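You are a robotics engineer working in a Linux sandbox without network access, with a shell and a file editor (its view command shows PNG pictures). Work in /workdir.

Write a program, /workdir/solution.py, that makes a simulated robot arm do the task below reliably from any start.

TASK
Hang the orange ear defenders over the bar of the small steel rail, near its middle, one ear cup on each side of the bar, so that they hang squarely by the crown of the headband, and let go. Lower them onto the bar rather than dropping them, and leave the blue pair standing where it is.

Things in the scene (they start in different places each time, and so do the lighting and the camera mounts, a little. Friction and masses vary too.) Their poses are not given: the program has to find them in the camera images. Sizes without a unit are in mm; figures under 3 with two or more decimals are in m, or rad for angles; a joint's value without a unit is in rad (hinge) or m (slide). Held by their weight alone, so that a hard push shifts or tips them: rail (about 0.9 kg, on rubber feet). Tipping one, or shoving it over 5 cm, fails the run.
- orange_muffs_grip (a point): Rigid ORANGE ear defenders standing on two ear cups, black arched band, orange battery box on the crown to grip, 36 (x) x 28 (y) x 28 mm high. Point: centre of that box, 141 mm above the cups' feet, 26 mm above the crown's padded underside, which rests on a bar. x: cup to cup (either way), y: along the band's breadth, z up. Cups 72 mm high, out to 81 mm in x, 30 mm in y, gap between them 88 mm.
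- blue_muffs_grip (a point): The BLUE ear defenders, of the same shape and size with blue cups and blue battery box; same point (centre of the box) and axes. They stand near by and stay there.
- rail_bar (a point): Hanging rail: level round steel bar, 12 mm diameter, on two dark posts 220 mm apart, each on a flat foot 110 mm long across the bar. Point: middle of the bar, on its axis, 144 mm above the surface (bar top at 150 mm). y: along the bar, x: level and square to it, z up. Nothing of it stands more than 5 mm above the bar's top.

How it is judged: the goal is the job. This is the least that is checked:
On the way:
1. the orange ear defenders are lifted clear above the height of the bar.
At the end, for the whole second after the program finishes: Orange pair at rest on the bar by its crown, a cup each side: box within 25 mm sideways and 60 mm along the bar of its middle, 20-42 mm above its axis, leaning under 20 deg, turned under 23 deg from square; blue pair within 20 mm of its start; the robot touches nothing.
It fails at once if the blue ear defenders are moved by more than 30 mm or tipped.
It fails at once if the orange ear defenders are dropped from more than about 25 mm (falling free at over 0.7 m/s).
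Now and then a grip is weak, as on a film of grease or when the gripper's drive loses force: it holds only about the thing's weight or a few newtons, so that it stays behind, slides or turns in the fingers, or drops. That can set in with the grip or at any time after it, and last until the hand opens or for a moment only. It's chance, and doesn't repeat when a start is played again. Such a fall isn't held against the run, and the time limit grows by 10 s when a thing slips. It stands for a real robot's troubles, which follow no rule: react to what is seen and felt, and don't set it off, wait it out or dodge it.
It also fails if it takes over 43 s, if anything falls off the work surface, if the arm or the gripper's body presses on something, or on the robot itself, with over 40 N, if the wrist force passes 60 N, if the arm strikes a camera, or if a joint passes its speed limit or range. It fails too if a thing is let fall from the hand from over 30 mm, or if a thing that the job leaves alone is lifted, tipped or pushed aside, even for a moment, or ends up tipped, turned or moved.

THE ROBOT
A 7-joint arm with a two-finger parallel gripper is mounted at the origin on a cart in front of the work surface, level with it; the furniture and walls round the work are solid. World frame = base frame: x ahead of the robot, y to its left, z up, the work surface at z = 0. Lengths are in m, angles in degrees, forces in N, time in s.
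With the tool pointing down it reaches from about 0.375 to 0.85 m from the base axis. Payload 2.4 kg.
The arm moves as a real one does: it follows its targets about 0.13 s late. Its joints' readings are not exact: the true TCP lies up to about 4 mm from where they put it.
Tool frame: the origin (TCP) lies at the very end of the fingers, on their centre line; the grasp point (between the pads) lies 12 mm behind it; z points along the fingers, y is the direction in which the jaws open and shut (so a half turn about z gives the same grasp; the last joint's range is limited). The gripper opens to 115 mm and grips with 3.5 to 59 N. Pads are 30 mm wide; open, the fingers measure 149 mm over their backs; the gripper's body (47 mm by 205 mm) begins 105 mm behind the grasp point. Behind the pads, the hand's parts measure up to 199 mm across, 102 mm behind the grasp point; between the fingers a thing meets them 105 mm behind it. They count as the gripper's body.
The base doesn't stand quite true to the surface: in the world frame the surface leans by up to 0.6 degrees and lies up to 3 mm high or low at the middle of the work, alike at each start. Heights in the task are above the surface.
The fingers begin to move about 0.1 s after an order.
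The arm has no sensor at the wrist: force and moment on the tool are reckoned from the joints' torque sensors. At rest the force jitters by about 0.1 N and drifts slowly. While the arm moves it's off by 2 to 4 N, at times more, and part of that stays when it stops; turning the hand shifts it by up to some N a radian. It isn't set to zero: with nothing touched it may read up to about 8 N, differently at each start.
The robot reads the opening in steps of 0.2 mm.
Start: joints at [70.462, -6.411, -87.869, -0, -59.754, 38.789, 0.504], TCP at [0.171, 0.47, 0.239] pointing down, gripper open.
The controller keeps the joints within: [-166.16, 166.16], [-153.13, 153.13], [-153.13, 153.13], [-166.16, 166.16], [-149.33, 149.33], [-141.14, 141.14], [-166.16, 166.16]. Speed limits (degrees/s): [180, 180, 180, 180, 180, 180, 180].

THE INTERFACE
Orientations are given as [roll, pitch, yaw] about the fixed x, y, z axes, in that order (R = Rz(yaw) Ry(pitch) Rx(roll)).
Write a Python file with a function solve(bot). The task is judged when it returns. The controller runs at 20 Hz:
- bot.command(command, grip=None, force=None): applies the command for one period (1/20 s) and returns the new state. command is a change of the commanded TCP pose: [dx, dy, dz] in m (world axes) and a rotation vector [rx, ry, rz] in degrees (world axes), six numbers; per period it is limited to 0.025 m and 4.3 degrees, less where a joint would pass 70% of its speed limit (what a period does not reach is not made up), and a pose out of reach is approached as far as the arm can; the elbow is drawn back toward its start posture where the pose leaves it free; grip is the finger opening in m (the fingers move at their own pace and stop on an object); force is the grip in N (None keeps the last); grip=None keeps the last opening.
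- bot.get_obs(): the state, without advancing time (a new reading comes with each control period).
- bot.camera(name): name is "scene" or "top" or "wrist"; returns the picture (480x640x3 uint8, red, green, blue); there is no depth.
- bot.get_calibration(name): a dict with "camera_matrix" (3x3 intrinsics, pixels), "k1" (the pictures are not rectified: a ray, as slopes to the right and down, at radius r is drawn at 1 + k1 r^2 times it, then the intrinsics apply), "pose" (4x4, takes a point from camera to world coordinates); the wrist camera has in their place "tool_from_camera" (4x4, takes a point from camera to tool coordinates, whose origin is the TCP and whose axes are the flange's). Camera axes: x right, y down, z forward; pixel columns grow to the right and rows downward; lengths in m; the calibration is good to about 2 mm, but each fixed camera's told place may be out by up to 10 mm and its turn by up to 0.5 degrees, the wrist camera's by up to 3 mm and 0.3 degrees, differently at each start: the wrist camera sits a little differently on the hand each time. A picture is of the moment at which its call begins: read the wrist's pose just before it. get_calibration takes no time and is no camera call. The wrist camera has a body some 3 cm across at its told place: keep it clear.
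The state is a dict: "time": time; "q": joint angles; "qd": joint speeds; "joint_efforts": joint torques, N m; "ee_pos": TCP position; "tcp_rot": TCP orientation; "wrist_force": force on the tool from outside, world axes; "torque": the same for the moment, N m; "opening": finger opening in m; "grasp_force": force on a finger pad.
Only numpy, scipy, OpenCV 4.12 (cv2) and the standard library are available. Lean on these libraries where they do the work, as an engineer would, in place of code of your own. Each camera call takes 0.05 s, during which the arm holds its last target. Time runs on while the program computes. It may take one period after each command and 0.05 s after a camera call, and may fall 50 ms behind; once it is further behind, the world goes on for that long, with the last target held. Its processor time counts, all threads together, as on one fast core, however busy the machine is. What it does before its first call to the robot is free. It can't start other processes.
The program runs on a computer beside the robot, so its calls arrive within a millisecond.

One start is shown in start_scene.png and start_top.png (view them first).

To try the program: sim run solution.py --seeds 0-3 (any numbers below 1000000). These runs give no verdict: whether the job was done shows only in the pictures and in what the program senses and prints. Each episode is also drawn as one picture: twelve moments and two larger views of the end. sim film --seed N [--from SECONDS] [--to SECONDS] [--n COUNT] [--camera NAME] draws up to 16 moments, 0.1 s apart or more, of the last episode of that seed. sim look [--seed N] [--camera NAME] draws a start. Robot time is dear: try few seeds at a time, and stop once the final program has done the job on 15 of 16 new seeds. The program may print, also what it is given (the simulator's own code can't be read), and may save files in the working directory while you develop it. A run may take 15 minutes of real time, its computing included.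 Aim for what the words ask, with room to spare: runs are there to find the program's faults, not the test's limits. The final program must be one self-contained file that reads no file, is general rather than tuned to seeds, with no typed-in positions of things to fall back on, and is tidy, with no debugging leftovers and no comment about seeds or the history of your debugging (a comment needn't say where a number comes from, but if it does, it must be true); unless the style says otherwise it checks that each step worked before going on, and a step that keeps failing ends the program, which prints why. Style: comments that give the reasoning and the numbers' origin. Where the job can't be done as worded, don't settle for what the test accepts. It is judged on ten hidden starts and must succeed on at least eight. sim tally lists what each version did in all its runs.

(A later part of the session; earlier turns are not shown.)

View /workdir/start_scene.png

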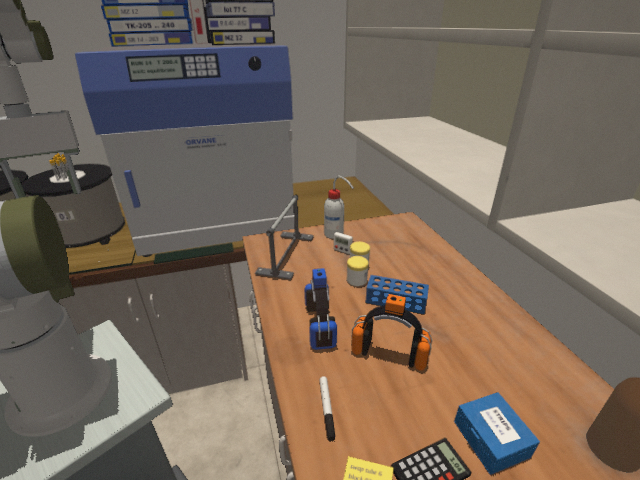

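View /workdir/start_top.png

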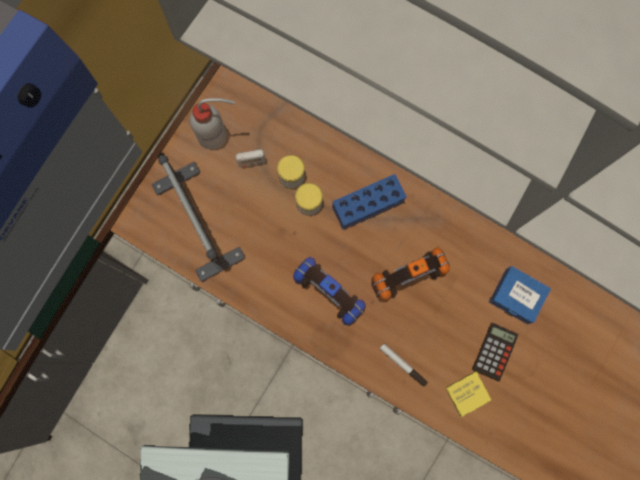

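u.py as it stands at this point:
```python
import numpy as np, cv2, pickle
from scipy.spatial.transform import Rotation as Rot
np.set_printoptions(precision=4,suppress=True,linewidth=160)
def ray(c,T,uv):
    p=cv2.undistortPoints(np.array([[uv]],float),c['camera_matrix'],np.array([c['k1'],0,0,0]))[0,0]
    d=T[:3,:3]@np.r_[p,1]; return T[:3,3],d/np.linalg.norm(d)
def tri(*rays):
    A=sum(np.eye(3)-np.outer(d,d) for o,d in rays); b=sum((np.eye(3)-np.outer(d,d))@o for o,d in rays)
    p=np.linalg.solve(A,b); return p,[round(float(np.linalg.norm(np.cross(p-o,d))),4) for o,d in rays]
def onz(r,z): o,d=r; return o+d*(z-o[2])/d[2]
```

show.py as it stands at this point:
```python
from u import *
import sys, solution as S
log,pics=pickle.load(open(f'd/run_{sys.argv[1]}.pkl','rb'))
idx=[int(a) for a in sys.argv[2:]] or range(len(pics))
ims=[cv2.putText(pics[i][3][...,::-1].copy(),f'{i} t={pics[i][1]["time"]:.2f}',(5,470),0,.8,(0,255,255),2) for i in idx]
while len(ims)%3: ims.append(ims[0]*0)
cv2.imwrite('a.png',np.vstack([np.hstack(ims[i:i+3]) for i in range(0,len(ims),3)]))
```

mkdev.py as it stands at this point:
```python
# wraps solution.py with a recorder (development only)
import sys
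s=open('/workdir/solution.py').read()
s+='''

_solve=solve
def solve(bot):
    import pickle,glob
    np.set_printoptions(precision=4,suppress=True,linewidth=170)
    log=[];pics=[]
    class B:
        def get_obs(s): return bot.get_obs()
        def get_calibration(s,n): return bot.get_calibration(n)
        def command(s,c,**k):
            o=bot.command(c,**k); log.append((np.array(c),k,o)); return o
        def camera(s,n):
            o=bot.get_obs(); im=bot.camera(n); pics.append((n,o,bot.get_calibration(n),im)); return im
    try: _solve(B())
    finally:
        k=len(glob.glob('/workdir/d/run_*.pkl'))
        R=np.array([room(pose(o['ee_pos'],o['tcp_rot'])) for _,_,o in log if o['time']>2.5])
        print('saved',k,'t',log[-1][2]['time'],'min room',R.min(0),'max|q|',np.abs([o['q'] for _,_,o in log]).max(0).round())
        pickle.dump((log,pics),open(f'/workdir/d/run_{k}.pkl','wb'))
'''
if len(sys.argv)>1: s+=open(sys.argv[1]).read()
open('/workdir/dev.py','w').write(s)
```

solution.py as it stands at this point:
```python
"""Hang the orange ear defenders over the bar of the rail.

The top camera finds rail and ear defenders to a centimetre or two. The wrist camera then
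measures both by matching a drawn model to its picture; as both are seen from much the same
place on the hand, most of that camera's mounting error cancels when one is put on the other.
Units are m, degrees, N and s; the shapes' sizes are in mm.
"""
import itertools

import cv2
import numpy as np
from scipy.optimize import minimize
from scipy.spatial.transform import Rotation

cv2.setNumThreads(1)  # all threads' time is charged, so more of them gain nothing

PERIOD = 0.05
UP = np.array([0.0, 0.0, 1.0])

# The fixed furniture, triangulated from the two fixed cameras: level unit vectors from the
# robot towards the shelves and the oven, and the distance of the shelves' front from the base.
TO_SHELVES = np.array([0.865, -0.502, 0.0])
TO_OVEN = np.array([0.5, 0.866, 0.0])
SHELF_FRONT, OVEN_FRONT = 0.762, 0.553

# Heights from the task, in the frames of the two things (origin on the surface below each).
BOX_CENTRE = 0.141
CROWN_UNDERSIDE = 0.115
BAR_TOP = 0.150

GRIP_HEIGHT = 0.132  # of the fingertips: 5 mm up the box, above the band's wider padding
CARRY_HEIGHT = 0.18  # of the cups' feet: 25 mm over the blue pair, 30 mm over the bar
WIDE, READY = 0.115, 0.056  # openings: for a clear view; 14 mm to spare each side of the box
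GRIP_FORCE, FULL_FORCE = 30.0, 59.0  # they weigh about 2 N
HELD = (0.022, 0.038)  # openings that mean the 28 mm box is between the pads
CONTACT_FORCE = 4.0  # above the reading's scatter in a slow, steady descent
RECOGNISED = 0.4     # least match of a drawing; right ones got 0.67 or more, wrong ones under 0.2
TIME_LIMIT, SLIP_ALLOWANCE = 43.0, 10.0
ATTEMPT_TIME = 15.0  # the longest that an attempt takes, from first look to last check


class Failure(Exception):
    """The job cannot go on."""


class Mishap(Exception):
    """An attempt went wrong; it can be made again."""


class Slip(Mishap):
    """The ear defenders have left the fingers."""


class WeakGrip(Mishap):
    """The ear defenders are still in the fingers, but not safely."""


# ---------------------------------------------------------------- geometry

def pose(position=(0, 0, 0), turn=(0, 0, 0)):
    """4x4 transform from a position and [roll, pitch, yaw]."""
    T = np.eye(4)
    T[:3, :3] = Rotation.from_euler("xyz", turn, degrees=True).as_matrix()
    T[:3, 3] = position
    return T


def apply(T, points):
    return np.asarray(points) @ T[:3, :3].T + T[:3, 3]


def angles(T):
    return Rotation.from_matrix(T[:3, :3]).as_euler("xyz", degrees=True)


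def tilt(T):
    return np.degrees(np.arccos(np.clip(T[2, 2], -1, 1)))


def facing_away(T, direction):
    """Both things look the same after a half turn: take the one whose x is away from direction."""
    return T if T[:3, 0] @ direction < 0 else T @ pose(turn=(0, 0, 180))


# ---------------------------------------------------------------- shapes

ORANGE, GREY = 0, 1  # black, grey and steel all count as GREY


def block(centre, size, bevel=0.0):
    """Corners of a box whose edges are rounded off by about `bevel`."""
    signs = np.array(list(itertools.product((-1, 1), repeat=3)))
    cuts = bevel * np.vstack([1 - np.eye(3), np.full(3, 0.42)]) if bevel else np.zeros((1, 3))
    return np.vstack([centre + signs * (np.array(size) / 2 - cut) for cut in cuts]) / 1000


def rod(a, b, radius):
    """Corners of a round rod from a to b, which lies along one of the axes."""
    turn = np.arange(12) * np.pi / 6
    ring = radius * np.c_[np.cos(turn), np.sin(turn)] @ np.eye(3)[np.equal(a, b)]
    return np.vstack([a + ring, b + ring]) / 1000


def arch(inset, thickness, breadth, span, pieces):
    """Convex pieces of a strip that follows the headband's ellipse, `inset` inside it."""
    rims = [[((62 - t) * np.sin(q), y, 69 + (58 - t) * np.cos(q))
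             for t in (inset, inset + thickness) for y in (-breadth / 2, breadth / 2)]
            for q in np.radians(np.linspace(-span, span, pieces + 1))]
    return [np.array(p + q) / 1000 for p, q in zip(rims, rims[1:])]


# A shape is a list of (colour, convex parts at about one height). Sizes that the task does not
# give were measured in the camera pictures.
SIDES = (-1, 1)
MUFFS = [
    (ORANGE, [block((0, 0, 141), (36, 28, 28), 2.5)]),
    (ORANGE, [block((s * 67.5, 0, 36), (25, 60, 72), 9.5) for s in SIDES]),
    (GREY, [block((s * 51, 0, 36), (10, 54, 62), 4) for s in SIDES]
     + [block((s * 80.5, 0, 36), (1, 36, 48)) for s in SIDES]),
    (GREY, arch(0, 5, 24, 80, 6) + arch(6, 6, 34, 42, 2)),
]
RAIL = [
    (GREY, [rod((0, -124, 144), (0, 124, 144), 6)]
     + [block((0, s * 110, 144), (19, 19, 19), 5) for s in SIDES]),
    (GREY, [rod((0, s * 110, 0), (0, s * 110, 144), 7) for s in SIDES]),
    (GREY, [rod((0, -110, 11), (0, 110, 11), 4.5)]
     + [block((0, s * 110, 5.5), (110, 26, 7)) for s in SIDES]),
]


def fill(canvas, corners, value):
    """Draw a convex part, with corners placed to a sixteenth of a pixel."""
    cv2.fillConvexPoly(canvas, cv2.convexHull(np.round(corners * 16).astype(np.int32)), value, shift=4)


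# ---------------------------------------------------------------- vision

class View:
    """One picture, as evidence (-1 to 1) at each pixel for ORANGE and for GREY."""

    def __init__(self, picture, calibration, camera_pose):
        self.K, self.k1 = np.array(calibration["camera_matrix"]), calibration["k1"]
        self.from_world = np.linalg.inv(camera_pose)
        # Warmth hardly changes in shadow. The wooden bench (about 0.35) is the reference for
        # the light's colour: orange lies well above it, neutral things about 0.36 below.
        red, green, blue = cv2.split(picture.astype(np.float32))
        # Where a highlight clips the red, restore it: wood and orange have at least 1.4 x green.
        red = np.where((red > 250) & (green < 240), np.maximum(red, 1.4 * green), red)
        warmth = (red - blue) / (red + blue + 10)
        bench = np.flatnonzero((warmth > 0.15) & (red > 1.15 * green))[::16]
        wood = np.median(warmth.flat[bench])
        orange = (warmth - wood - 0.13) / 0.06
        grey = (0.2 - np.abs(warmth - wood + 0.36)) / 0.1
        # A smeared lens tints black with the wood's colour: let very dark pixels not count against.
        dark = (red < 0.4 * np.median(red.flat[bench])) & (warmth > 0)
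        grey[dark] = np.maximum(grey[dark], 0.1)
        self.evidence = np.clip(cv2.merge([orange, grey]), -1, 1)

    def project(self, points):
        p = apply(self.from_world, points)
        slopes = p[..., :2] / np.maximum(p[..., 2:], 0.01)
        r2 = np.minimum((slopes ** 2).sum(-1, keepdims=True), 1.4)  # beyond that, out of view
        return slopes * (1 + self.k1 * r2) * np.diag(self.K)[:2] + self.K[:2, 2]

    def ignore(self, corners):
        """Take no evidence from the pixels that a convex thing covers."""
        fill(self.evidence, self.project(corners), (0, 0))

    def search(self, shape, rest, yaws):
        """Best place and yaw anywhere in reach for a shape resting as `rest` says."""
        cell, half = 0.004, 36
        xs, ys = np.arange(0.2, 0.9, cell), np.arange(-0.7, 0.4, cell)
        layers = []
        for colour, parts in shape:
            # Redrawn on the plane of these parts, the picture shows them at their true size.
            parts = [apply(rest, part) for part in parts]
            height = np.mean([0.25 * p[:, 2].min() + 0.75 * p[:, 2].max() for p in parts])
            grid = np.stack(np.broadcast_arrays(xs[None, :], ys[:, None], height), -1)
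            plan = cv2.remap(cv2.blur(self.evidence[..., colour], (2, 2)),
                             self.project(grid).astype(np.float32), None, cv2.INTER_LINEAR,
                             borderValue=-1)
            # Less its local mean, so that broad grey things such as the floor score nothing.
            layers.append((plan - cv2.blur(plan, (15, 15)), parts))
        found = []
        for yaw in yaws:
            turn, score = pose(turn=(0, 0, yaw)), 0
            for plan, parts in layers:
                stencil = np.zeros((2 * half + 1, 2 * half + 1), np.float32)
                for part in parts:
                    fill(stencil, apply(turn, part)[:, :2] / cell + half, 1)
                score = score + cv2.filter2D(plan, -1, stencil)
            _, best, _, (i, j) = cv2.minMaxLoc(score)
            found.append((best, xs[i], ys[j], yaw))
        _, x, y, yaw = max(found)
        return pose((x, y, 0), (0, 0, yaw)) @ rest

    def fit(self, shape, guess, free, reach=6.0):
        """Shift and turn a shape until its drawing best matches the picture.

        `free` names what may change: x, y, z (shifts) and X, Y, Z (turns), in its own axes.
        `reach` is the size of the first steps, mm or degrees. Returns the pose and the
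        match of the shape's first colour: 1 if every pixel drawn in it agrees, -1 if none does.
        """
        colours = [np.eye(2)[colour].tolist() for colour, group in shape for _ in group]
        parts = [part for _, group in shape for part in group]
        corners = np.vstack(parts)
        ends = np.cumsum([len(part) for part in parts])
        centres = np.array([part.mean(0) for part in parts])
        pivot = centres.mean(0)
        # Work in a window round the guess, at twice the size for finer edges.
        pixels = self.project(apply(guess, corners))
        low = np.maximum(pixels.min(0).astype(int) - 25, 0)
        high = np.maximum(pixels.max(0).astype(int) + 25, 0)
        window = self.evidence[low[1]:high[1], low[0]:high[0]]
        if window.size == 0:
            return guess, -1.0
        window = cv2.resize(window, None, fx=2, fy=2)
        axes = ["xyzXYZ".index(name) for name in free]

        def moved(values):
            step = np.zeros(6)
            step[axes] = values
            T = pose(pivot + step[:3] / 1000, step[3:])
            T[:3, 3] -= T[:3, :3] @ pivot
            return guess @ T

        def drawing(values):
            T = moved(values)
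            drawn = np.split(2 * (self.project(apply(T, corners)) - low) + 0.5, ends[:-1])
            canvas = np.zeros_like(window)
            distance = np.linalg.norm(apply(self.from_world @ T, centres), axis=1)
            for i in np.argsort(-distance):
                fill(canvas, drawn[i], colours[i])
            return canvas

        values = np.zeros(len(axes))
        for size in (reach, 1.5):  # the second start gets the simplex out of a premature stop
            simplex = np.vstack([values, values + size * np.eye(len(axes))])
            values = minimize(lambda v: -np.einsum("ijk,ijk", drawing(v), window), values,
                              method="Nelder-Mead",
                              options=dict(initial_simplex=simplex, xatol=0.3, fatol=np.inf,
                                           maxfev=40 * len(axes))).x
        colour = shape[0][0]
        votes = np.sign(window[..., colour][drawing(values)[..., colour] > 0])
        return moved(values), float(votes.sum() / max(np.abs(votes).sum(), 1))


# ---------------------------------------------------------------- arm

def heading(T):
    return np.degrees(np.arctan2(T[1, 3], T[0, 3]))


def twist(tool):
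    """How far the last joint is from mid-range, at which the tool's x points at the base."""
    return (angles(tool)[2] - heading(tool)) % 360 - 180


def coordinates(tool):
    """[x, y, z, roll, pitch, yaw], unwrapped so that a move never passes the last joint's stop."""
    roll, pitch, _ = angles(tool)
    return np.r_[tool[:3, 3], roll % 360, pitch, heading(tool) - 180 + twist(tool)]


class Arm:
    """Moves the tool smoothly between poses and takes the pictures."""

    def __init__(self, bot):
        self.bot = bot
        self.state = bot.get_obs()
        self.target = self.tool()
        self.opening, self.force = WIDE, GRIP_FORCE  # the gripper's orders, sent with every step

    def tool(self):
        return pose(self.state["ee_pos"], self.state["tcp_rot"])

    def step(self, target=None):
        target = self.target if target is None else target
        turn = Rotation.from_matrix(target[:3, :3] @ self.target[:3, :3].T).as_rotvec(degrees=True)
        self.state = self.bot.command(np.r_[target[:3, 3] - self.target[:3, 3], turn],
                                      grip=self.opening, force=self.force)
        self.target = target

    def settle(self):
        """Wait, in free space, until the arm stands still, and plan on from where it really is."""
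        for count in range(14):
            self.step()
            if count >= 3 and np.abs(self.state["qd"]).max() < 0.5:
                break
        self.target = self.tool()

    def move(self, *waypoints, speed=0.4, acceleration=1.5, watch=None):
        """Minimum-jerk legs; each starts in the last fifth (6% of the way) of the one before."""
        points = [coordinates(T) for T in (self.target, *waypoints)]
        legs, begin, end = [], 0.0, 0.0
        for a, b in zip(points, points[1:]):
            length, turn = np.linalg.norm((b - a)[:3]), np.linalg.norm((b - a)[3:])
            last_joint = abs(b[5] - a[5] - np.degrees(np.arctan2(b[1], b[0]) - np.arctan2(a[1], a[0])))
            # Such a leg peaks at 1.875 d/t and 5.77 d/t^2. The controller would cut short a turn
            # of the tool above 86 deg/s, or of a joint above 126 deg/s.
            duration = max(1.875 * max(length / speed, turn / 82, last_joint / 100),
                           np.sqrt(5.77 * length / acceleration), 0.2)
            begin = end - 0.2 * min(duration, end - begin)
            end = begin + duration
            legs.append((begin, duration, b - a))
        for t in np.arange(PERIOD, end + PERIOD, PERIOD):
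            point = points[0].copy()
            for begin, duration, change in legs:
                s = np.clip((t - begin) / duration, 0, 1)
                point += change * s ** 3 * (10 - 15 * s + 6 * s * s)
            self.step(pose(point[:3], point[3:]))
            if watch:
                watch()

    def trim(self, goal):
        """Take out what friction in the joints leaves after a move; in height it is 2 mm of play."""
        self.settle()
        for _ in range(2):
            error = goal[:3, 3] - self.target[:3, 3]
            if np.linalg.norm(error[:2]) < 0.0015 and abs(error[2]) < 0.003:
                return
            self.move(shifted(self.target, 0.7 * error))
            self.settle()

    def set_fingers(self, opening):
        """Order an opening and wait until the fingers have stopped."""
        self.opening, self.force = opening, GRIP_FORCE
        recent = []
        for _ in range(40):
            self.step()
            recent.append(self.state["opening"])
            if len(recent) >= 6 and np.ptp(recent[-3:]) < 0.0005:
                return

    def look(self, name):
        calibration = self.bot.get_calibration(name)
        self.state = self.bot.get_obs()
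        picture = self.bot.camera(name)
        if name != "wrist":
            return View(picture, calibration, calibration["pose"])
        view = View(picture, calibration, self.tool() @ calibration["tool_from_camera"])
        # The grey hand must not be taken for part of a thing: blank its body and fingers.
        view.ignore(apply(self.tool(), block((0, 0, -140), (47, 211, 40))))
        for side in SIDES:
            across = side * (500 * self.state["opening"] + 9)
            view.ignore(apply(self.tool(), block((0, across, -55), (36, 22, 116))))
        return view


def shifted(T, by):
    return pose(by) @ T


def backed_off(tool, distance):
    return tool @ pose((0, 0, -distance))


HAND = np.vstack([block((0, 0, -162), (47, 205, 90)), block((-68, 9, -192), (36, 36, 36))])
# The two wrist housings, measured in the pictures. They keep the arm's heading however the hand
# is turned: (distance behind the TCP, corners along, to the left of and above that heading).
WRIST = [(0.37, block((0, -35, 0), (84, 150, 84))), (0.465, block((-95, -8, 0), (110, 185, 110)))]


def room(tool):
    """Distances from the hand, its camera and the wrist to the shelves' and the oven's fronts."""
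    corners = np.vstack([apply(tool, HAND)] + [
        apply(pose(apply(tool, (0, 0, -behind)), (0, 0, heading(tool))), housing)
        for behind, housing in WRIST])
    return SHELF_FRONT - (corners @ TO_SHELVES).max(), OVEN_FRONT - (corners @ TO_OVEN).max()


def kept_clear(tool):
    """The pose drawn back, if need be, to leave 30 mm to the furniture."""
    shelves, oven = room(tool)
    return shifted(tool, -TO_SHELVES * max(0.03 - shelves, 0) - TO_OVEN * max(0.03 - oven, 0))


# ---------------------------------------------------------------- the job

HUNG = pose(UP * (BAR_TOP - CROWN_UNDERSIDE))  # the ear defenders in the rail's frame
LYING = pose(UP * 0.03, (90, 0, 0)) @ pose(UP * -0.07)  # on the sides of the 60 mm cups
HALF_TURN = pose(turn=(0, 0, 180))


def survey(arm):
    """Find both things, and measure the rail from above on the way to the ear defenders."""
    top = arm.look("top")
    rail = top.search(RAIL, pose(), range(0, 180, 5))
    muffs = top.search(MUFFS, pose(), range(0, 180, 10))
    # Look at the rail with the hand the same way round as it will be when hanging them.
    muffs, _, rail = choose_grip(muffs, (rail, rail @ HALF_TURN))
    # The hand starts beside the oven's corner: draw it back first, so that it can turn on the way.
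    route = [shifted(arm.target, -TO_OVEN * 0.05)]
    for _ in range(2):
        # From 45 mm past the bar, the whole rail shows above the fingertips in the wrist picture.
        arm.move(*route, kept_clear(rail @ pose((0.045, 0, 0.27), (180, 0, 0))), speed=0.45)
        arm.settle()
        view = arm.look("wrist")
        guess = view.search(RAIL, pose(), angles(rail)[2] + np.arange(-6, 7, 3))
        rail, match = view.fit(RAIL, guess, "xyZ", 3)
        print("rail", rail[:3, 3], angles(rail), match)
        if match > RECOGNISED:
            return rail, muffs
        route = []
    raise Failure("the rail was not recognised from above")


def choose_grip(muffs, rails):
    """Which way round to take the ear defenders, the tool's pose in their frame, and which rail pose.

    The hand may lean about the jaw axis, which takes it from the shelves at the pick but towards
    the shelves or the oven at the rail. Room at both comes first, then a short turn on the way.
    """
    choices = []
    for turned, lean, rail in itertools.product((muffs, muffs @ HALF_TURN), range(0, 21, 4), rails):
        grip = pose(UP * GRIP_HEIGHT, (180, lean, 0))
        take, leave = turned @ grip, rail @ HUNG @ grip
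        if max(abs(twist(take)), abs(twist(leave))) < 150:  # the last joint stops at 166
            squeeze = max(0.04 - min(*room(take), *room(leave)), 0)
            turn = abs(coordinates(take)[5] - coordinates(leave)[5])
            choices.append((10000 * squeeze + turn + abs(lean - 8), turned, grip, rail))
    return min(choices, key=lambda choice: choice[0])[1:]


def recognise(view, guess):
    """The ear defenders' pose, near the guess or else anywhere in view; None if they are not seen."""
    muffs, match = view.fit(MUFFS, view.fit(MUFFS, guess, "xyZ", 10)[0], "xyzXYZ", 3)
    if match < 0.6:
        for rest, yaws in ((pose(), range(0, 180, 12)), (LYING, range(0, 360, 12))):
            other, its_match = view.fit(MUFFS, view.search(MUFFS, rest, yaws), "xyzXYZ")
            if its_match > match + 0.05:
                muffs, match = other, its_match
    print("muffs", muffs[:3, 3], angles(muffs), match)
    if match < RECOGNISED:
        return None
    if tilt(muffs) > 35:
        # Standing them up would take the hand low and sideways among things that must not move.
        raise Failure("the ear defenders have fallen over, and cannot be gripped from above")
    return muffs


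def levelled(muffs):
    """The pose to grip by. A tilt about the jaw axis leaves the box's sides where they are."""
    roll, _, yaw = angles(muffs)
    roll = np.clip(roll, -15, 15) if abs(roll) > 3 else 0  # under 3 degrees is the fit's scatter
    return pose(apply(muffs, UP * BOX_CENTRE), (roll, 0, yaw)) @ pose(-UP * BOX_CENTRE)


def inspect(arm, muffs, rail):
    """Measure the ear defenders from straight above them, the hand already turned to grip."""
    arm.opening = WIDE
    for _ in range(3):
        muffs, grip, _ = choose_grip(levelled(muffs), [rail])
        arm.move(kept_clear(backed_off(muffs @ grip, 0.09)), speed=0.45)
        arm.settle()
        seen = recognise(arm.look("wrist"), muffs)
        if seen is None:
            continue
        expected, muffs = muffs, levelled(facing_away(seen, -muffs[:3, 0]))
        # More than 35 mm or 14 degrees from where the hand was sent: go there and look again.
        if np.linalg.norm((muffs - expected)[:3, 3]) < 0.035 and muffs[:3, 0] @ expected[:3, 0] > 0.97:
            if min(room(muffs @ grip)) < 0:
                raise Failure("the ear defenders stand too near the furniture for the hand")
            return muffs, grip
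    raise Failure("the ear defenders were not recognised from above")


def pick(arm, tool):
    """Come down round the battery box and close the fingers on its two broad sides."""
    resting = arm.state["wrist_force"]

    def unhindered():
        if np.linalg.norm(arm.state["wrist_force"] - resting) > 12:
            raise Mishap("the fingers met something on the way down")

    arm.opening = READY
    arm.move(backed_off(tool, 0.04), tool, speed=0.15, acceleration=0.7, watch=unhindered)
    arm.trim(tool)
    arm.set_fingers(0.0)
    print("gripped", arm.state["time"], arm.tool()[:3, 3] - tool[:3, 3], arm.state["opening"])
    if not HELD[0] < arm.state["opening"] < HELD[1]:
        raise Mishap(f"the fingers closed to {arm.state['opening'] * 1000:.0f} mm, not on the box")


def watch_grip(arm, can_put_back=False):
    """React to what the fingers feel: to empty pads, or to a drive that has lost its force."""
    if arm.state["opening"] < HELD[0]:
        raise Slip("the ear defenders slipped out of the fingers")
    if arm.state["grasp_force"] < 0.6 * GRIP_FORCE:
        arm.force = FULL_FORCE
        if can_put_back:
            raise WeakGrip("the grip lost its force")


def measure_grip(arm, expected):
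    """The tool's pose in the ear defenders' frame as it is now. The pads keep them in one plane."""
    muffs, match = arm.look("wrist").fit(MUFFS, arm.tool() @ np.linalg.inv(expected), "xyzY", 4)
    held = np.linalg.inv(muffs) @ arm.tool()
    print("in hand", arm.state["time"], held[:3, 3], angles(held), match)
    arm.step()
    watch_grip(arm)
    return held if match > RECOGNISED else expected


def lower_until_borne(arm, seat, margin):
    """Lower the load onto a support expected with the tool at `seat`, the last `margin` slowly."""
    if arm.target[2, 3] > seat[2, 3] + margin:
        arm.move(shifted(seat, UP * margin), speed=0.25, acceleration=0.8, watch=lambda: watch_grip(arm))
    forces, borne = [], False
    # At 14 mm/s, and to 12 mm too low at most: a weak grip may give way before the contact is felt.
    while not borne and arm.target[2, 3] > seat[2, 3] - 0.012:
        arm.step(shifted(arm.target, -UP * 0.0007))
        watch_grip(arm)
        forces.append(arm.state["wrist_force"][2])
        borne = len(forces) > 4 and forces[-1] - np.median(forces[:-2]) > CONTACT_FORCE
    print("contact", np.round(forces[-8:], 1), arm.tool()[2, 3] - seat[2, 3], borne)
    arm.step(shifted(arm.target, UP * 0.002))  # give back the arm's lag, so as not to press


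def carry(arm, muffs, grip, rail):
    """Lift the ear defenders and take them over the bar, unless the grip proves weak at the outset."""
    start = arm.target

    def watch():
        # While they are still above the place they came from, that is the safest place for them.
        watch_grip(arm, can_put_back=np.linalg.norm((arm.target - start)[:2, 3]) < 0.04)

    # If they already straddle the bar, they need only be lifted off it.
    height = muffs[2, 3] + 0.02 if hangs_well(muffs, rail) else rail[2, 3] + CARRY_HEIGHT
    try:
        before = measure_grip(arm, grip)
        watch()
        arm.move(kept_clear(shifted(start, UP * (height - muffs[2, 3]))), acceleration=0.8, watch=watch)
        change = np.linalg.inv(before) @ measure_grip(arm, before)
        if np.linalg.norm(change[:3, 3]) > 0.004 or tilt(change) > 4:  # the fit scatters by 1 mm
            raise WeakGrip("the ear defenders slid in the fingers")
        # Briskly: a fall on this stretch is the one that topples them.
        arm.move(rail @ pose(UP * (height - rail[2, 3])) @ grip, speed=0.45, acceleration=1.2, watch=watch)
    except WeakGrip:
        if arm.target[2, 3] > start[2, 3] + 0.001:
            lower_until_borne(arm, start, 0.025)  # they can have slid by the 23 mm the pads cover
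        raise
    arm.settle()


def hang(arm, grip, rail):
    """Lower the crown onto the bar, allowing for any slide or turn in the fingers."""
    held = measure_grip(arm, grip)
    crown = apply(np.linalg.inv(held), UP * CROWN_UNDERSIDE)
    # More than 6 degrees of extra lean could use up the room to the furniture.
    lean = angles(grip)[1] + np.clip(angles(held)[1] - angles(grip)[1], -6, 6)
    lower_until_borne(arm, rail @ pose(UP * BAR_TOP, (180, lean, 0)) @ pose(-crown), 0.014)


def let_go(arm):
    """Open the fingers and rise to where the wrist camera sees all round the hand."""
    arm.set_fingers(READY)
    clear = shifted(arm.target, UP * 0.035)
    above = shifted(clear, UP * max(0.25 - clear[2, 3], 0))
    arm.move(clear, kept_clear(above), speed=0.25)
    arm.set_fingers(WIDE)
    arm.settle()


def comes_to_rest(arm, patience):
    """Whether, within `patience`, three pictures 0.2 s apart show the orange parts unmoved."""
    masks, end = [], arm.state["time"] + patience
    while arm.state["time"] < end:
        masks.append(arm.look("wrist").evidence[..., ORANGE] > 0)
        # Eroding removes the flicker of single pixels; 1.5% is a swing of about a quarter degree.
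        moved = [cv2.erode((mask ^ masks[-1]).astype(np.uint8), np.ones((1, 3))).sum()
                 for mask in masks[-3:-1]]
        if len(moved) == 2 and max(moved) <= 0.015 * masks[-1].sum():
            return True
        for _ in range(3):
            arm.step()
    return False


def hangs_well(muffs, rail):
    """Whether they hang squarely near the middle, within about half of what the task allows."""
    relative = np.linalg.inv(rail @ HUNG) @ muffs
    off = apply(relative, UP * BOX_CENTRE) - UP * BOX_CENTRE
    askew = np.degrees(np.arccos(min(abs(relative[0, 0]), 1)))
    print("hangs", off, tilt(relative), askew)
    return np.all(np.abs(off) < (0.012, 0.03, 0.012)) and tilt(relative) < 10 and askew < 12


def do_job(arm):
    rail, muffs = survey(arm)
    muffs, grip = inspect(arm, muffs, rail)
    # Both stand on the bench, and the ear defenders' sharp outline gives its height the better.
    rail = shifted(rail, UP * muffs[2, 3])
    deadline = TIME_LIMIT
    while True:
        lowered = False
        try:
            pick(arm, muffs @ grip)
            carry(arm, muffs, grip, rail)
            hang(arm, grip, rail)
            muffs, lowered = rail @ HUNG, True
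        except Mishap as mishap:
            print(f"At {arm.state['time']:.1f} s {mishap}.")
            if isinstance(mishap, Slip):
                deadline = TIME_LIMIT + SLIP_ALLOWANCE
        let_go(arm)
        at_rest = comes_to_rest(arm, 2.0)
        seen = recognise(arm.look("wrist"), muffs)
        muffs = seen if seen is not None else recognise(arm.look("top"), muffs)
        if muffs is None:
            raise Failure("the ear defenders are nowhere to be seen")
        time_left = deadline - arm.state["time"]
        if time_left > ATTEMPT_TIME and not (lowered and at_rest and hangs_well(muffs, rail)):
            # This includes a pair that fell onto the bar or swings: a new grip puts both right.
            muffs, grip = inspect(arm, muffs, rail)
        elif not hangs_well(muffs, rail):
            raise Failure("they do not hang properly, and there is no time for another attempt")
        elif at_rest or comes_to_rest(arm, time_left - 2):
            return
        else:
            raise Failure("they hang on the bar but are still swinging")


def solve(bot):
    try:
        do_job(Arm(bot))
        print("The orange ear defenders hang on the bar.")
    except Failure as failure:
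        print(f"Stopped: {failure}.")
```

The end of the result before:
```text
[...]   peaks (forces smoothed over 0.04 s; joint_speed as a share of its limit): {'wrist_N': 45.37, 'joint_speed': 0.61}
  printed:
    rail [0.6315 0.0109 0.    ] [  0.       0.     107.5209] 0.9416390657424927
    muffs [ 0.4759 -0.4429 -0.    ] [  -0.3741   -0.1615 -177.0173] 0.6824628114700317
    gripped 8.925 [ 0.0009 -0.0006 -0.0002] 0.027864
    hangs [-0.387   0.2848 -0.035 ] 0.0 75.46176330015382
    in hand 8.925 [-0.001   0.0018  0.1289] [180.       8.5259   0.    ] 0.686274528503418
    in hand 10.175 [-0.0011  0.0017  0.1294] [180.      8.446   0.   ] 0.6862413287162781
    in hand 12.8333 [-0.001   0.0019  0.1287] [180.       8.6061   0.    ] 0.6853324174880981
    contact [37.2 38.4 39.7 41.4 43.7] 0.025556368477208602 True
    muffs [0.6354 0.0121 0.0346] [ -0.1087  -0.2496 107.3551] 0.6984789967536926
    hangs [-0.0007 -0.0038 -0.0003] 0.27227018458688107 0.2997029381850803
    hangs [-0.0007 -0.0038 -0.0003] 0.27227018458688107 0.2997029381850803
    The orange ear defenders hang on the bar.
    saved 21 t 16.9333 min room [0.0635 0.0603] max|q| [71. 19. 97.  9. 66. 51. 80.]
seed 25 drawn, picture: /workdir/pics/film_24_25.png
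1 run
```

```bash
cd /workdir; python3 -c "
from u import *
log,pics=pickle.load(open('d/run_20.pkl','rb'))
for c,k,o in log[::5]:
  if o['time']>8: print(round(o['time'],2),o['ee_pos'],o['tcp_rot'].round(1),o['wrist_force'].round(1),round(o['opening'],4),round(o['grasp_force'],1))
print([(i,round(p[1]['time'],1)) for i,p in enumerate(pics)])
"; python3 show.py 20 8 9 11 12 13 -1
```

View /workdir/a.png

```text
8.09 [ 0.5244 -0.4103  0.1307] [180.   12.1  98.5] [ 1.9 -0.6  1.8] 0.0561 0.0
8.34 [ 0.524  -0.4101  0.1303] [-180.    12.    98.5] [1.7 0.  1.9] 0.0426 0.0
8.59 [ 0.5244 -0.4102  0.1305] [180.   12.   98.5] [ 2.1 -0.6  1.3] 0.028 29.9
8.94 [ 0.5244 -0.4102  0.1305] [180.   12.   98.5] [ 3.2 -1.   1.8] 0.028 29.9
9.19 [ 0.5204 -0.4088  0.1538] [-179.5   11.8   98.5] [ 2.  -0.7 -2.9] 0.028 29.9
9.44 [ 0.521  -0.4102  0.2253] [-180.    12.2   98.4] [ 2.  -0.1 -2.2] 0.028 29.9
9.69 [ 0.5225 -0.4115  0.274 ] [179.4  12.7  98.3] [ 2.9 -1.8  1.9] 0.028 8.9
9.94 [ 0.5205 -0.4089  0.2441] [179.8  12.2  98.4] [2.8 0.  2.5] 0.028 9.0
10.19 [ 0.5209 -0.4079  0.1848] [-179.8   11.8   98.5] [ 1.1 -0.7  0.9] 0.028 9.0
10.44 [ 0.5232 -0.4085  0.1562] [-179.9   11.8   98.5] [ 1.3 -1.2  0.1] 0.028 9.0
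10.69 [ 0.5249 -0.4101  0.1551] [179.9  12.1  98.4] [ 1.8 -1.2  0. ] 0.028 9.0
10.94 [ 0.5242 -0.41    0.1504] [180.   12.   98.5] [ 3.3 -0.4  0.4] 0.028 9.0
11.19 [ 0.5241 -0.41    0.1467] [180.   12.   98.5] [ 2.3 -0.5  1.4] 0.028 9.0
11.44 [ 0.5241 -0.4101  0.1432] [-180.    12.    98.5] [ 2.6 -0.5  1.2] 0.028 9.0
11.69 [ 0.5241 -0.4101  0.1397] [-180.    12.    98.5] [ 1.8 -0.3  0.2] 0.028 9.0
11.94 [ 0.5241 -0.4101  0.1362] [-180.    12.    98.5] [ 2.4 -0.4  2. ] 0.028 9.0
12.19 [ 0.5244 -0.4105  0.1358] [180.   12.1  98.5] [1.6 1.2 8.9] 0.0279 30.0
12.44 [ 0.5248 -0.4106  0.1354] [179.9  12.1  98.5] [ 1.4 -1.4  1.3] 0.0527 0.0
12.69 [ 0.5245 -0.4105  0.1349] [179.9  12.1  98.5] [ 2.9 -0.6  1.1] 0.0561 0.0
12.94 [ 0.5193 -0.4081  0.1441] [-179.3   11.5   98.6] [ 0.8 -0.2 -2.6] 0.0561 0.0
13.19 [ 0.5218 -0.4095  0.1766] [-179.7   11.9   98.5] [ 2.7 -1.3 -0.5] 0.0561 0.0
13.44 [ 0.521  -0.4094  0.233 ] [179.8  12.3  98.4] [ 1.9 -1.8  0.9] 0.0561 0.0
13.69 [ 0.5177 -0.4068  0.2494] [-180.    12.    98.4] [ 2.4 -1.3 -0.1] 0.0586 0.0
13.94 [ 0.5174 -0.4065  0.2494] [-179.9   11.9   98.4] [ 1.8 -0.9  1.5] 0.0878 0.0
14.19 [ 0.5174 -0.4066  0.2498] [-180.    12.    98.4] [ 2.9 -0.4  1.4] 0.1139 0.0
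14.44 [ 0.5176 -0.4063  0.25  ] [-180.    12.    98.5] [2.9 0.5 1.1] 0.115 0.0
14.74 [ 0.5181 -0.4064  0.25  ] [-180.    12.    98.5] [ 2.2 -0.2  0.5] 0.115 0.0
15.09 [ 0.5183 -0.4065  0.2501] [180.   12.   98.5] [3.4 0.3 1.5] 0.115 0.0
15.53 [ 0.52   -0.4064  0.2477] [179.9  12.9  98.2] [ 1.4 -2.7  3.6] 0.115 0.0
15.78 [ 0.5231 -0.3777  0.2173] [-179.8   18.6   98.8] [1.7 1.  1.6] 0.115 0.0
16.03 [ 0.5241 -0.3786  0.215 ] [179.9  20.   98.6] [1.7 0.1 1.9] 0.115 0.0
16.41 [ 0.5233 -0.3787  0.2143] [179.9  20.1  98.6] [ 1.9 -0.9  0.6] 0.115 0.0
16.66 [ 0.5257 -0.3799  0.2107] [179.6  20.3  98.7] [ 0.9 -0.1  3.2] 0.0956 0.0
16.91 [ 0.5231 -0.3905  0.176 ] [-179.8   19.9   98.6] [1.6 0.1 1.5] 0.0646 0.0
17.16 [ 0.5259 -0.3981  0.1635] [179.8  20.2  98.5] [2.4 0.9 3.3] 0.0561 0.0
17.41 [ 0.5244 -0.4063  0.1344] [-179.8   19.9   98.5] [ 2.6 -1.   1.8] 0.0561 0.0
17.66 [ 0.5264 -0.4092  0.13  ] [180.   20.1  98.5] [1.4 0.3 1. ] 0.0561 0.0
17.91 [ 0.5261 -0.4091  0.1296] [-180.    20.    98.5] [ 2.4 -0.9  1.6] 0.0426 0.0
18.16 [ 0.5263 -0.4091  0.1296] [-180.    20.    98.5] [2.6 0.7 0.4] 0.0279 29.9
18.46 [ 0.5262 -0.4091  0.1296] [-180.    20.    98.5] [2.6 0.6 0.4] 0.0279 29.9
18.71 [ 0.5238 -0.4092  0.1543] [-179.6   19.9   98.7] [ 2.4 -1.  -3.3] 0.0279 29.9
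18.96 [ 0.5265 -0.4105  0.2246] [180.   20.2  98.5] [ 3.  -0.1 -3.3] 0.0279 29.9
19.21 [ 0.5271 -0.4116  0.2896] [179.7  20.4  98.3] [ 2.1 -0.9 -0.8] 0.0279 29.9
19.51 [ 0.5256 -0.4099  0.3121] [179.9  20.2  98.4] [ 2.2 -0.5 -1.5] 0.0279 29.9
19.76 [ 0.5254 -0.409   0.3118] [180.   20.1  98.4] [ 1.9 -1.9 -0.9] 0.0279 29.9
20.01 [ 0.5336 -0.3812  0.309 ] [-179.9   19.8   99.3] [ 1.8 -1.8 -1.8] 0.0279 29.9
20.26 [ 0.5526 -0.3148  0.3107] [179.9  19.9 101.6] [ 1.5 -3.5 -0.7] 0.0279 29.9
20.51 [ 0.5792 -0.2157  0.3112] [179.8  19.9 104.9] [ 2.4 -2.  -0.5] 0.0279 29.9
20.76 [ 0.6035 -0.1093  0.3107] [180.   19.8 108.6] [ 1.8 -0.7 -1.4] 0.0279 29.9
21.01 [ 0.6251 -0.0239  0.3096] [-179.9   19.7  111.5] [ 1.9 -0.4 -0.7] 0.0279 29.9
21.26 [0.638  0.021  0.3096] [-179.9   19.8  113. ] [ 0.8 -0.9 -1. ] 0.0279 29.9
21.51 [0.6417 0.0288 0.3106] [-179.9   19.9  113.1] [ 1.4 -1.6 -0.6] 0.0279 29.9
21.87 [0.6423 0.0294 0.3107] [-180.    20.   113.1] [ 1.2 -0.5 -0.8] 0.0279 29.9
22.12 [0.6449 0.0301 0.3016] [179.6  20.1 113. ] [3.  1.7 2.3] 0.0279 29.9
22.37 [0.6424 0.0295 0.249 ] [-180.    20.2  113.1] [ 1.3 -0.2  0.5] 0.0279 29.9
22.62 [0.6405 0.0297 0.1942] [-179.8   20.2  113.3] [ 1.   0.8 -0.8] 0.0279 29.9
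22.87 [0.6418 0.0296 0.1775] [180.   20.4 113.2] [ 1.3  0.9 -0.3] 0.0279 29.9
23.12 [0.6422 0.0296 0.1747] [179.9  20.4 113.2] [ 2.6 -0.1  0.6] 0.0279 29.9
23.37 [0.6419 0.0297 0.1706] [180.   20.4 113.2] [ 2.1 -0.1  0.8] 0.0279 29.9
23.62 [0.6418 0.0297 0.1669] [180.   20.4 113.2] [1.4 0.3 0.9] 0.0279 29.9
23.87 [0.6423 0.0294 0.165 ] [179.9  20.4 113.2] [0.3 1.4 7.9] 0.0279 29.9
24.12 [0.6432 0.0298 0.1637] [179.8  20.4 113.2] [2.4 0.9 2.7] 0.0356 0.3
24.37 [0.6426 0.0295 0.1636] [179.9  20.4 113.2] [1.3 0.3 0.4] 0.0556 0.0
24.62 [0.6418 0.0292 0.1635] [-180.    20.4  113.3] [2.8 0.9 1.5] 0.0561 0.0
24.87 [0.6436 0.0288 0.1937] [179.9  20.5 113.2] [2.8 0.8 3. ] 0.0561 0.0
25.12 [0.6407 0.0292 0.2262] [-179.8   20.4  113.3] [ 1.1  0.4 -0.1] 0.0561 0.0
25.37 [0.642  0.0299 0.2501] [179.9  20.4 113.2] [ 2.6 -1.   0.5] 0.0586 0.0
25.62 [0.6412 0.0296 0.2498] [-180.    20.3  113.2] [1.7 0.5 0.3] 0.0878 0.0
25.87 [0.6414 0.0297 0.2502] [180.   20.4 113.2] [ 2.5 -0.6  2.5] 0.1139 0.0
26.12 [0.6417 0.0297 0.2506] [179.9  20.4 113.2] [2.3 0.1 2.5] 0.115 0.0
26.42 [0.6415 0.0297 0.2504] [180.   20.4 113.2] [ 2.4 -0.3  1. ] 0.115 0.0
[(0, 0.0), (1, 4.2), (2, 6.6), (3, 8.6), (4, 14.5), (5, 14.7), (6, 14.9), (7, 15.1), (8, 15.2), (9, 16.2), (10, 18.2), (11, 19.4), (12, 21.6), (13, 26.2), (14, 26.4), (15, 26.6), (16, 26.7)]
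```

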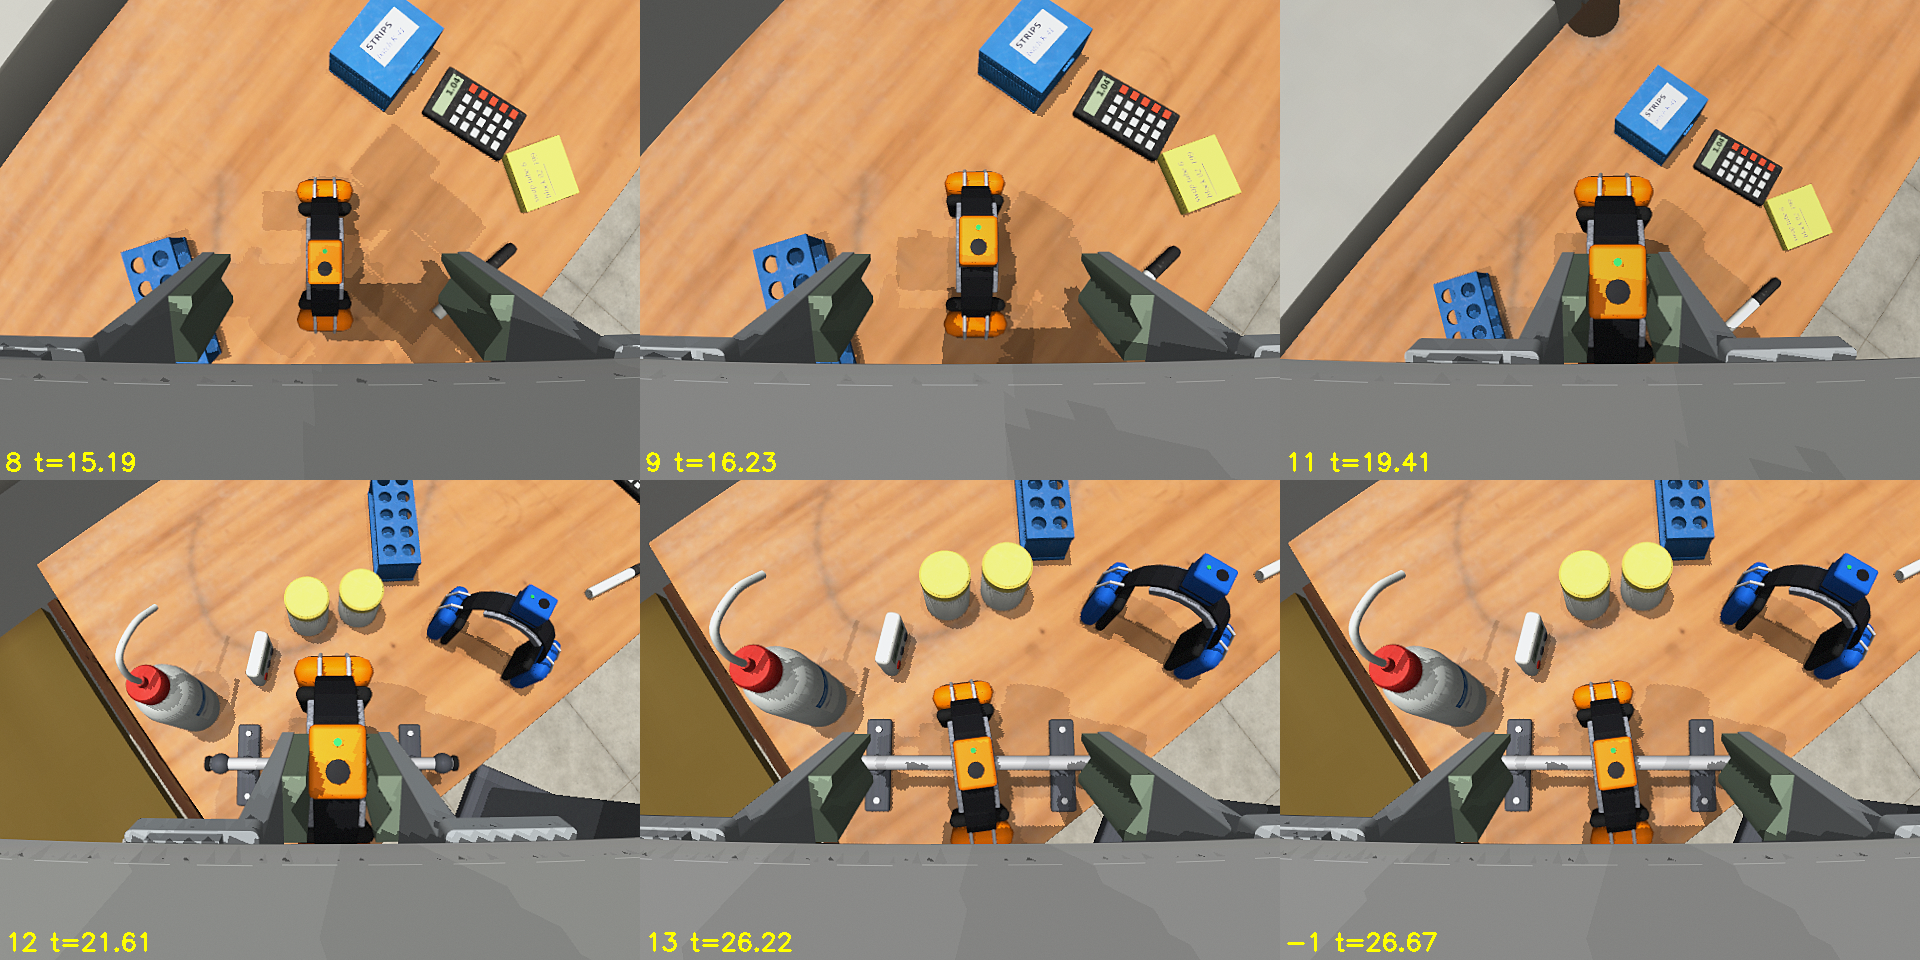

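```bash
cd /workdir; python3 - <<'E'
s=open('solution.py').read()
def rep(a,b):
    global s
    assert a in s,a
    s=s.replace(a,b)
rep("GRIP_HEIGHT = 0.132  # of the fingertips: 5 mm up the box, above the band's wider padding","GRIP_HEIGHT = 0.132  # of the pads' lowest corner: 5 mm up the box, clear of the band's wider padding")
rep("        grip = pose(UP * GRIP_HEIGHT, (180, lean, 0))","        corner_drop = 0.015 * np.sin(np.radians(lean))  # the pads are 30 mm wide\n        grip = pose(UP * (GRIP_HEIGHT + corner_drop), (180, lean, 0))")
rep("CONTACT_FORCE = 4.0  # above the reading's scatter in a slow, steady descent\n","SLIDE = 0.025        # no slide in the fingers is longer than the 23 mm of the box that they cover\n")
a=s.index('def lower_until_borne'); b=s.index('def carry')
s=s[:a]+'''def lower_to(arm, tool):
    """Go down to a pose at which the load is still in the air."""
    if arm.target[2, 3] > tool[2, 3]:
        arm.move(tool, speed=0.25, acceleration=0.8, watch=lambda: watch_grip(arm))


def lower_until_borne(arm, seat):
    """Lower the load, feeling for the support that is expected with the tool at `seat`."""
    forces = [arm.state["wrist_force"][2]]
    # To 12 mm too low at most: a weak grip can give way before the contact is felt.
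    while (gap := arm.target[2, 3] - seat[2, 3]) > -0.012:
        # 35 mm/s, then 14 mm/s for the last 10 mm, where the reading scatters by only 1 N.
        descent, threshold = (0.00175, 7.0) if gap > 0.01 else (0.0007, 4.0)
        sideways = np.clip(seat[:2, 3] - arm.target[:2, 3], -0.001, 0.001)
        arm.step(shifted(arm.target, (*sideways, -descent)))
        watch_grip(arm)
        forces.append(arm.state["wrist_force"][2])
        if forces[-1] - np.median(forces[:-1]) > threshold:
            break
    print("contact", np.round(forces[-6:], 1), arm.tool()[2, 3] - seat[2, 3], len(forces), np.round(max(np.array(forces[:-4] or [0]) - np.median(forces)), 1))
    # Stop pressing before the fingers open: undo three steps of lag and 2 mm of the joints' play.
    arm.move(shifted(arm.target, UP * (3 * descent + 0.002)))


'''+s[b:]
rep('''            lower_until_borne(arm, start, 0.025)  # they can have slid by the 23 mm the pads cover
''','''            lower_to(arm, shifted(start, UP * SLIDE))
            lower_until_borne(arm, start)
''')
a=s.index('def hang('); b=s.index('def let_go')
s=s[:a]+'''def hang(arm, grip, rail):
    """Lower the crown onto the bar, allowing for any slide or turn in the fingers."""
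    held = measure_grip(arm, grip)
    crown = apply(np.linalg.inv(held), UP * CROWN_UNDERSIDE)
    # More than 6 degrees of extra lean could use up the room to the furniture.
    lean = angles(grip)[1] + np.clip(angles(held)[1] - angles(grip)[1], -6, 6)
    seat = rail @ pose(UP * BAR_TOP, (180, lean, 0)) @ pose(-crown)
    # They may yet slide on the way down, so feel for the bar from that much higher.
    arm.move(shifted(seat, UP * (SLIDE + 0.005)), speed=0.25, acceleration=0.8,
             watch=lambda: watch_grip(arm))
    lower_until_borne(arm, seat)


'''+s[b:]
a=s.index('def lower_to'); b=s.index('def lower_until_borne')
s=s[:a]+s[b:]
rep('''        if arm.target[2, 3] > start[2, 3] + 0.001:
            lower_to(arm, shifted(start, UP * SLIDE))
            lower_until_borne(arm, start)
''','''        if arm.target[2, 3] > start[2, 3] + SLIDE:
            arm.move(shifted(start, UP * SLIDE), speed=0.25, acceleration=0.8,
                     watch=lambda: watch_grip(arm))
        if arm.target[2, 3] > start[2, 3] + 0.001:
            lower_until_borne(arm, start)
''')
rep('''        sideways = np.clip(seat[:2, 3] - arm.target[:2, 3], -0.001, 0.001)
        arm.step(shifted(arm.target, (*sideways, -descent)))
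''','''        arm.step(shifted(arm.target, -UP * descent))
''')
a=s.index('def hangs_well'); b=s.index('def do_job')
s=s[:a]+'''def misplacement(muffs, rail):
    """How far they are from hanging squarely at the middle: 1 is about the most the task allows."""
    relative = np.linalg.inv(rail @ HUNG) @ muffs
    off = apply(relative, UP * BOX_CENTRE) - UP * BOX_CENTRE
    askew = np.degrees(np.arccos(min(abs(relative[0, 0]), 1)))
    # Height is the fit's least sure figure, and need only tell the bar from the bench, 35 mm lower.
    return max(*np.abs(off) / (0.025, 0.06, 0.02), tilt(relative) / 20, askew / 23)


'''+s[b:]
rep("muffs[2, 3] + 0.02 if hangs_well(muffs, rail) else","muffs[2, 3] + 0.03 if misplacement(muffs, rail) < 1 else")
rep('''        time_left = deadline - arm.state["time"]
        if time_left > ATTEMPT_TIME and not (lowered and at_rest and hangs_well(muffs, rail)):''','''        error, time_left = misplacement(muffs, rail), deadline - arm.state["time"]
        print("error", error, at_rest, arm.state["time"])
        if time_left > ATTEMPT_TIME and not (lowered and at_rest and error < 0.3):''')
rep("elif not hangs_well(muffs, rail):","elif error > 0.8:")
open('solution.py','w').write(s)
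E
python3 mkdev.py inj.py; echo "'weak'" > inj.txt; sim run dev.py --seeds 24;  echo "'overbar'" > inj.txt; sim run dev.py --seeds 25; sed -i "s/st\['n'\]>=2/st['n']>=4/" inj.py;  python3 mkdev.py inj.py; sim run dev.py --seeds 26
```

```text
seed 24: ran (28.12 s, 1.07 s of it while the program computed)
  peaks (forces smoothed over 0.04 s; joint_speed as a share of its limit): {'wrist_N': 7.53, 'joint_speed': 0.27}
  printed:
    rail [0.643  0.0297 0.    ] [  0.       0.     113.0973] 0.9308706521987915
    muffs [ 0.5238 -0.4088 -0.002 ] [ 0.146  -0.2727 98.6894] 0.6997787356376648
    gripped 8.575 [ 0.0001 -0.0009 -0.0003] 0.028026000000000002
    in hand 8.575 [-0.0014  0.0016  0.1315] [180.     12.235   0.   ] 0.6799564957618713
    contact [0.7 1.8 3.  4.  4.5 5.7] 0.0023485140077969813 24 0.9
    At 11.8 s the grip lost its force.
    muffs [ 0.5268 -0.4095 -0.0027] [ 0.225   0.0344 98.7535] 0.6898238658905029
    error 14.337653935120608 True 14.8833
    muffs [ 0.5267 -0.41   -0.0021] [ 0.1961 -0.3381 98.7647] 0.6994667053222656
    gripped 17.7917 [-0.0003  0.0003 -0.0003] 0.027864
    in hand 17.7917 [-0.0005  0.0016  0.1341] [180.      20.3992   0.    ] 0.6682727932929993
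    in hand 19.0917 [-0.0006  0.0016  0.1337] [180.      20.4117   0.    ] 0.6582253575325012
    in hand 21.35 [-0.0004  0.0016  0.1345] [180.      20.1299   0.    ] 0.6621930599212646
    contact [1.1 1.2 0.7 1.  1.3 5. ] 0.0027648940413402268 24 0.7
    muffs [0.6439 0.0295 0.0346] [  0.3058   0.8216 113.2398] 0.6907899379730225
    error 0.08075460348071356 True 26.65
    The orange ear defenders hang on the bar.
    saved 22 t 26.6 min room [0.0215 0.0427] max|q| [71. 18. 96. 20. 65. 49. 86.]
seed 24 drawn, picture: /workdir/pics/film_25_24.png
1 run
seed 25: ran (27.32 s, 1.62 s of it while the program computed)
  peaks (forces smoothed over 0.04 s; joint_speed as a share of its limit): {'wrist_N': 5.85, 'joint_speed': 0.61}
  printed:
    rail [0.6315 0.011  0.    ] [  0.       0.     107.5169] 0.9421557784080505
    muffs [ 0.4759 -0.4431 -0.0007] [  -0.3041   -0.1648 -177.025 ] 0.688262939453125
    gripped 8.7917 [ 0.0009 -0.0006 -0.0002] 0.027864
    in hand 8.7917 [-0.0013  0.0019  0.1313] [180.       8.2936   0.    ] 0.6944753527641296
    in hand 10.1083 [-0.0011  0.0019  0.1315] [180.       8.4351   0.    ] 0.6969696879386902
    in hand 12.7667 [-0.0011  0.0019  0.1316] [180.      8.433   0.   ] 0.6951302886009216
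    At 13.9 s the ear defenders slipped out of the fingers.
    muffs [0.6307 0.0102 0.0342] [ -0.0292   0.9923 107.458 ] 0.7094953656196594
    error 0.07972973558629494 True 16.625
    muffs [0.6304 0.0097 0.0344] [  0.0731   1.0429 107.4798] 0.700058102607727
    gripped 19.8 [ 0.0001  0.0003 -0.0005] 0.027864
    in hand 19.8 [0.     0.0015 0.1314] [180.       6.7656   0.    ] 0.673962414264679
    in hand 20.4583 [0.     0.0018 0.1318] [180.       6.7505   0.    ] 0.6794110536575317
    in hand 21.0083 [0.0001 0.0015 0.1313] [180.       6.8232   0.    ] 0.6757240295410156
    contact [-1.5 -2.7 -3.  -2.5 -2.2  3. ] 0.0023970345715236263 23 0.7
    muffs [0.6319 0.0132 0.035 ] [ -0.0594  -1.6495 107.6631] 0.6964285969734192
    error 0.08253079512613185 True 25.825
    The orange ear defenders hang on the bar.
    saved 23 t 25.775 min room [0.0636 0.0621] max|q| [71. 19. 97.  8. 66. 52. 80.]
seed 25 drawn, picture: /workdir/pics/film_26_25.png
1 run
seed 26: ran (25.26 s, 1.66 s of it while the program computed)
  peaks (forces smoothed over 0.04 s; joint_speed as a share of its limit): {'wrist_N': 5.16, 'joint_speed': 0.49}
  printed:
    rail [0.6501 0.0176 0.    ] [  0.       0.     -58.9708] 0.9507571458816528
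    muffs [ 0.5243 -0.2135  0.0005] [ -0.5127   0.3131 -71.7231] 0.7008290886878967
    gripped 7.3667 [-0.0001 -0.0003 -0.0004] 0.027864
    in hand 7.3667 [0.0006 0.0008 0.1317] [180.       7.8357   0.    ] 0.6798631548881531
    in hand 8.6167 [0.0006 0.0008 0.1317] [180.       7.8357   0.    ] 0.6865379214286804
    in hand 10.3667 [0.0002 0.0006 0.1322] [180.       7.6146   0.    ] 0.6731781959533691
    At 11.6 s the ear defenders slipped out of the fingers.
    muffs [0.6475 0.0145 0.0347] [  0.3862   1.7198 119.5143] 0.6933474540710449
    error 0.11595778049958604 True 14.725
    muffs [0.6481 0.0149 0.0363] [ -0.092   -1.8377 -60.4373] 0.6888837814331055
    gripped 17.9417 [0.0011 0.0003 0.0001] 0.027864
    in hand 17.9417 [0.     0.0009 0.1328] [180.     10.064   0.   ] 0.6845970153808594
    in hand 18.5417 [-0.0001  0.0009  0.1329] [180.      10.0165   0.    ] 0.6821308732032776
    in hand 19.25 [-0.0001  0.0007  0.133 ] [180.      10.0731   0.    ] 0.6805083751678467
    contact [-3.8 -3.7 -5.  -3.9 -3.8  0.5] 0.0019231566579385462 25 0.5
    muffs [0.648  0.0174 0.0361] [ -0.4868   1.2468 -59.1735] 0.7084704637527466
    error 0.0856888115691021 True 23.75
    The orange ear defenders hang on the bar.
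    saved 24 t 23.7 min room [0.0561 0.1004] max|q| [ 71.  25.  97.   9.  66.  62. 136.]
seed 26 drawn, picture: /workdir/pics/film_27_26.png
1 run
```

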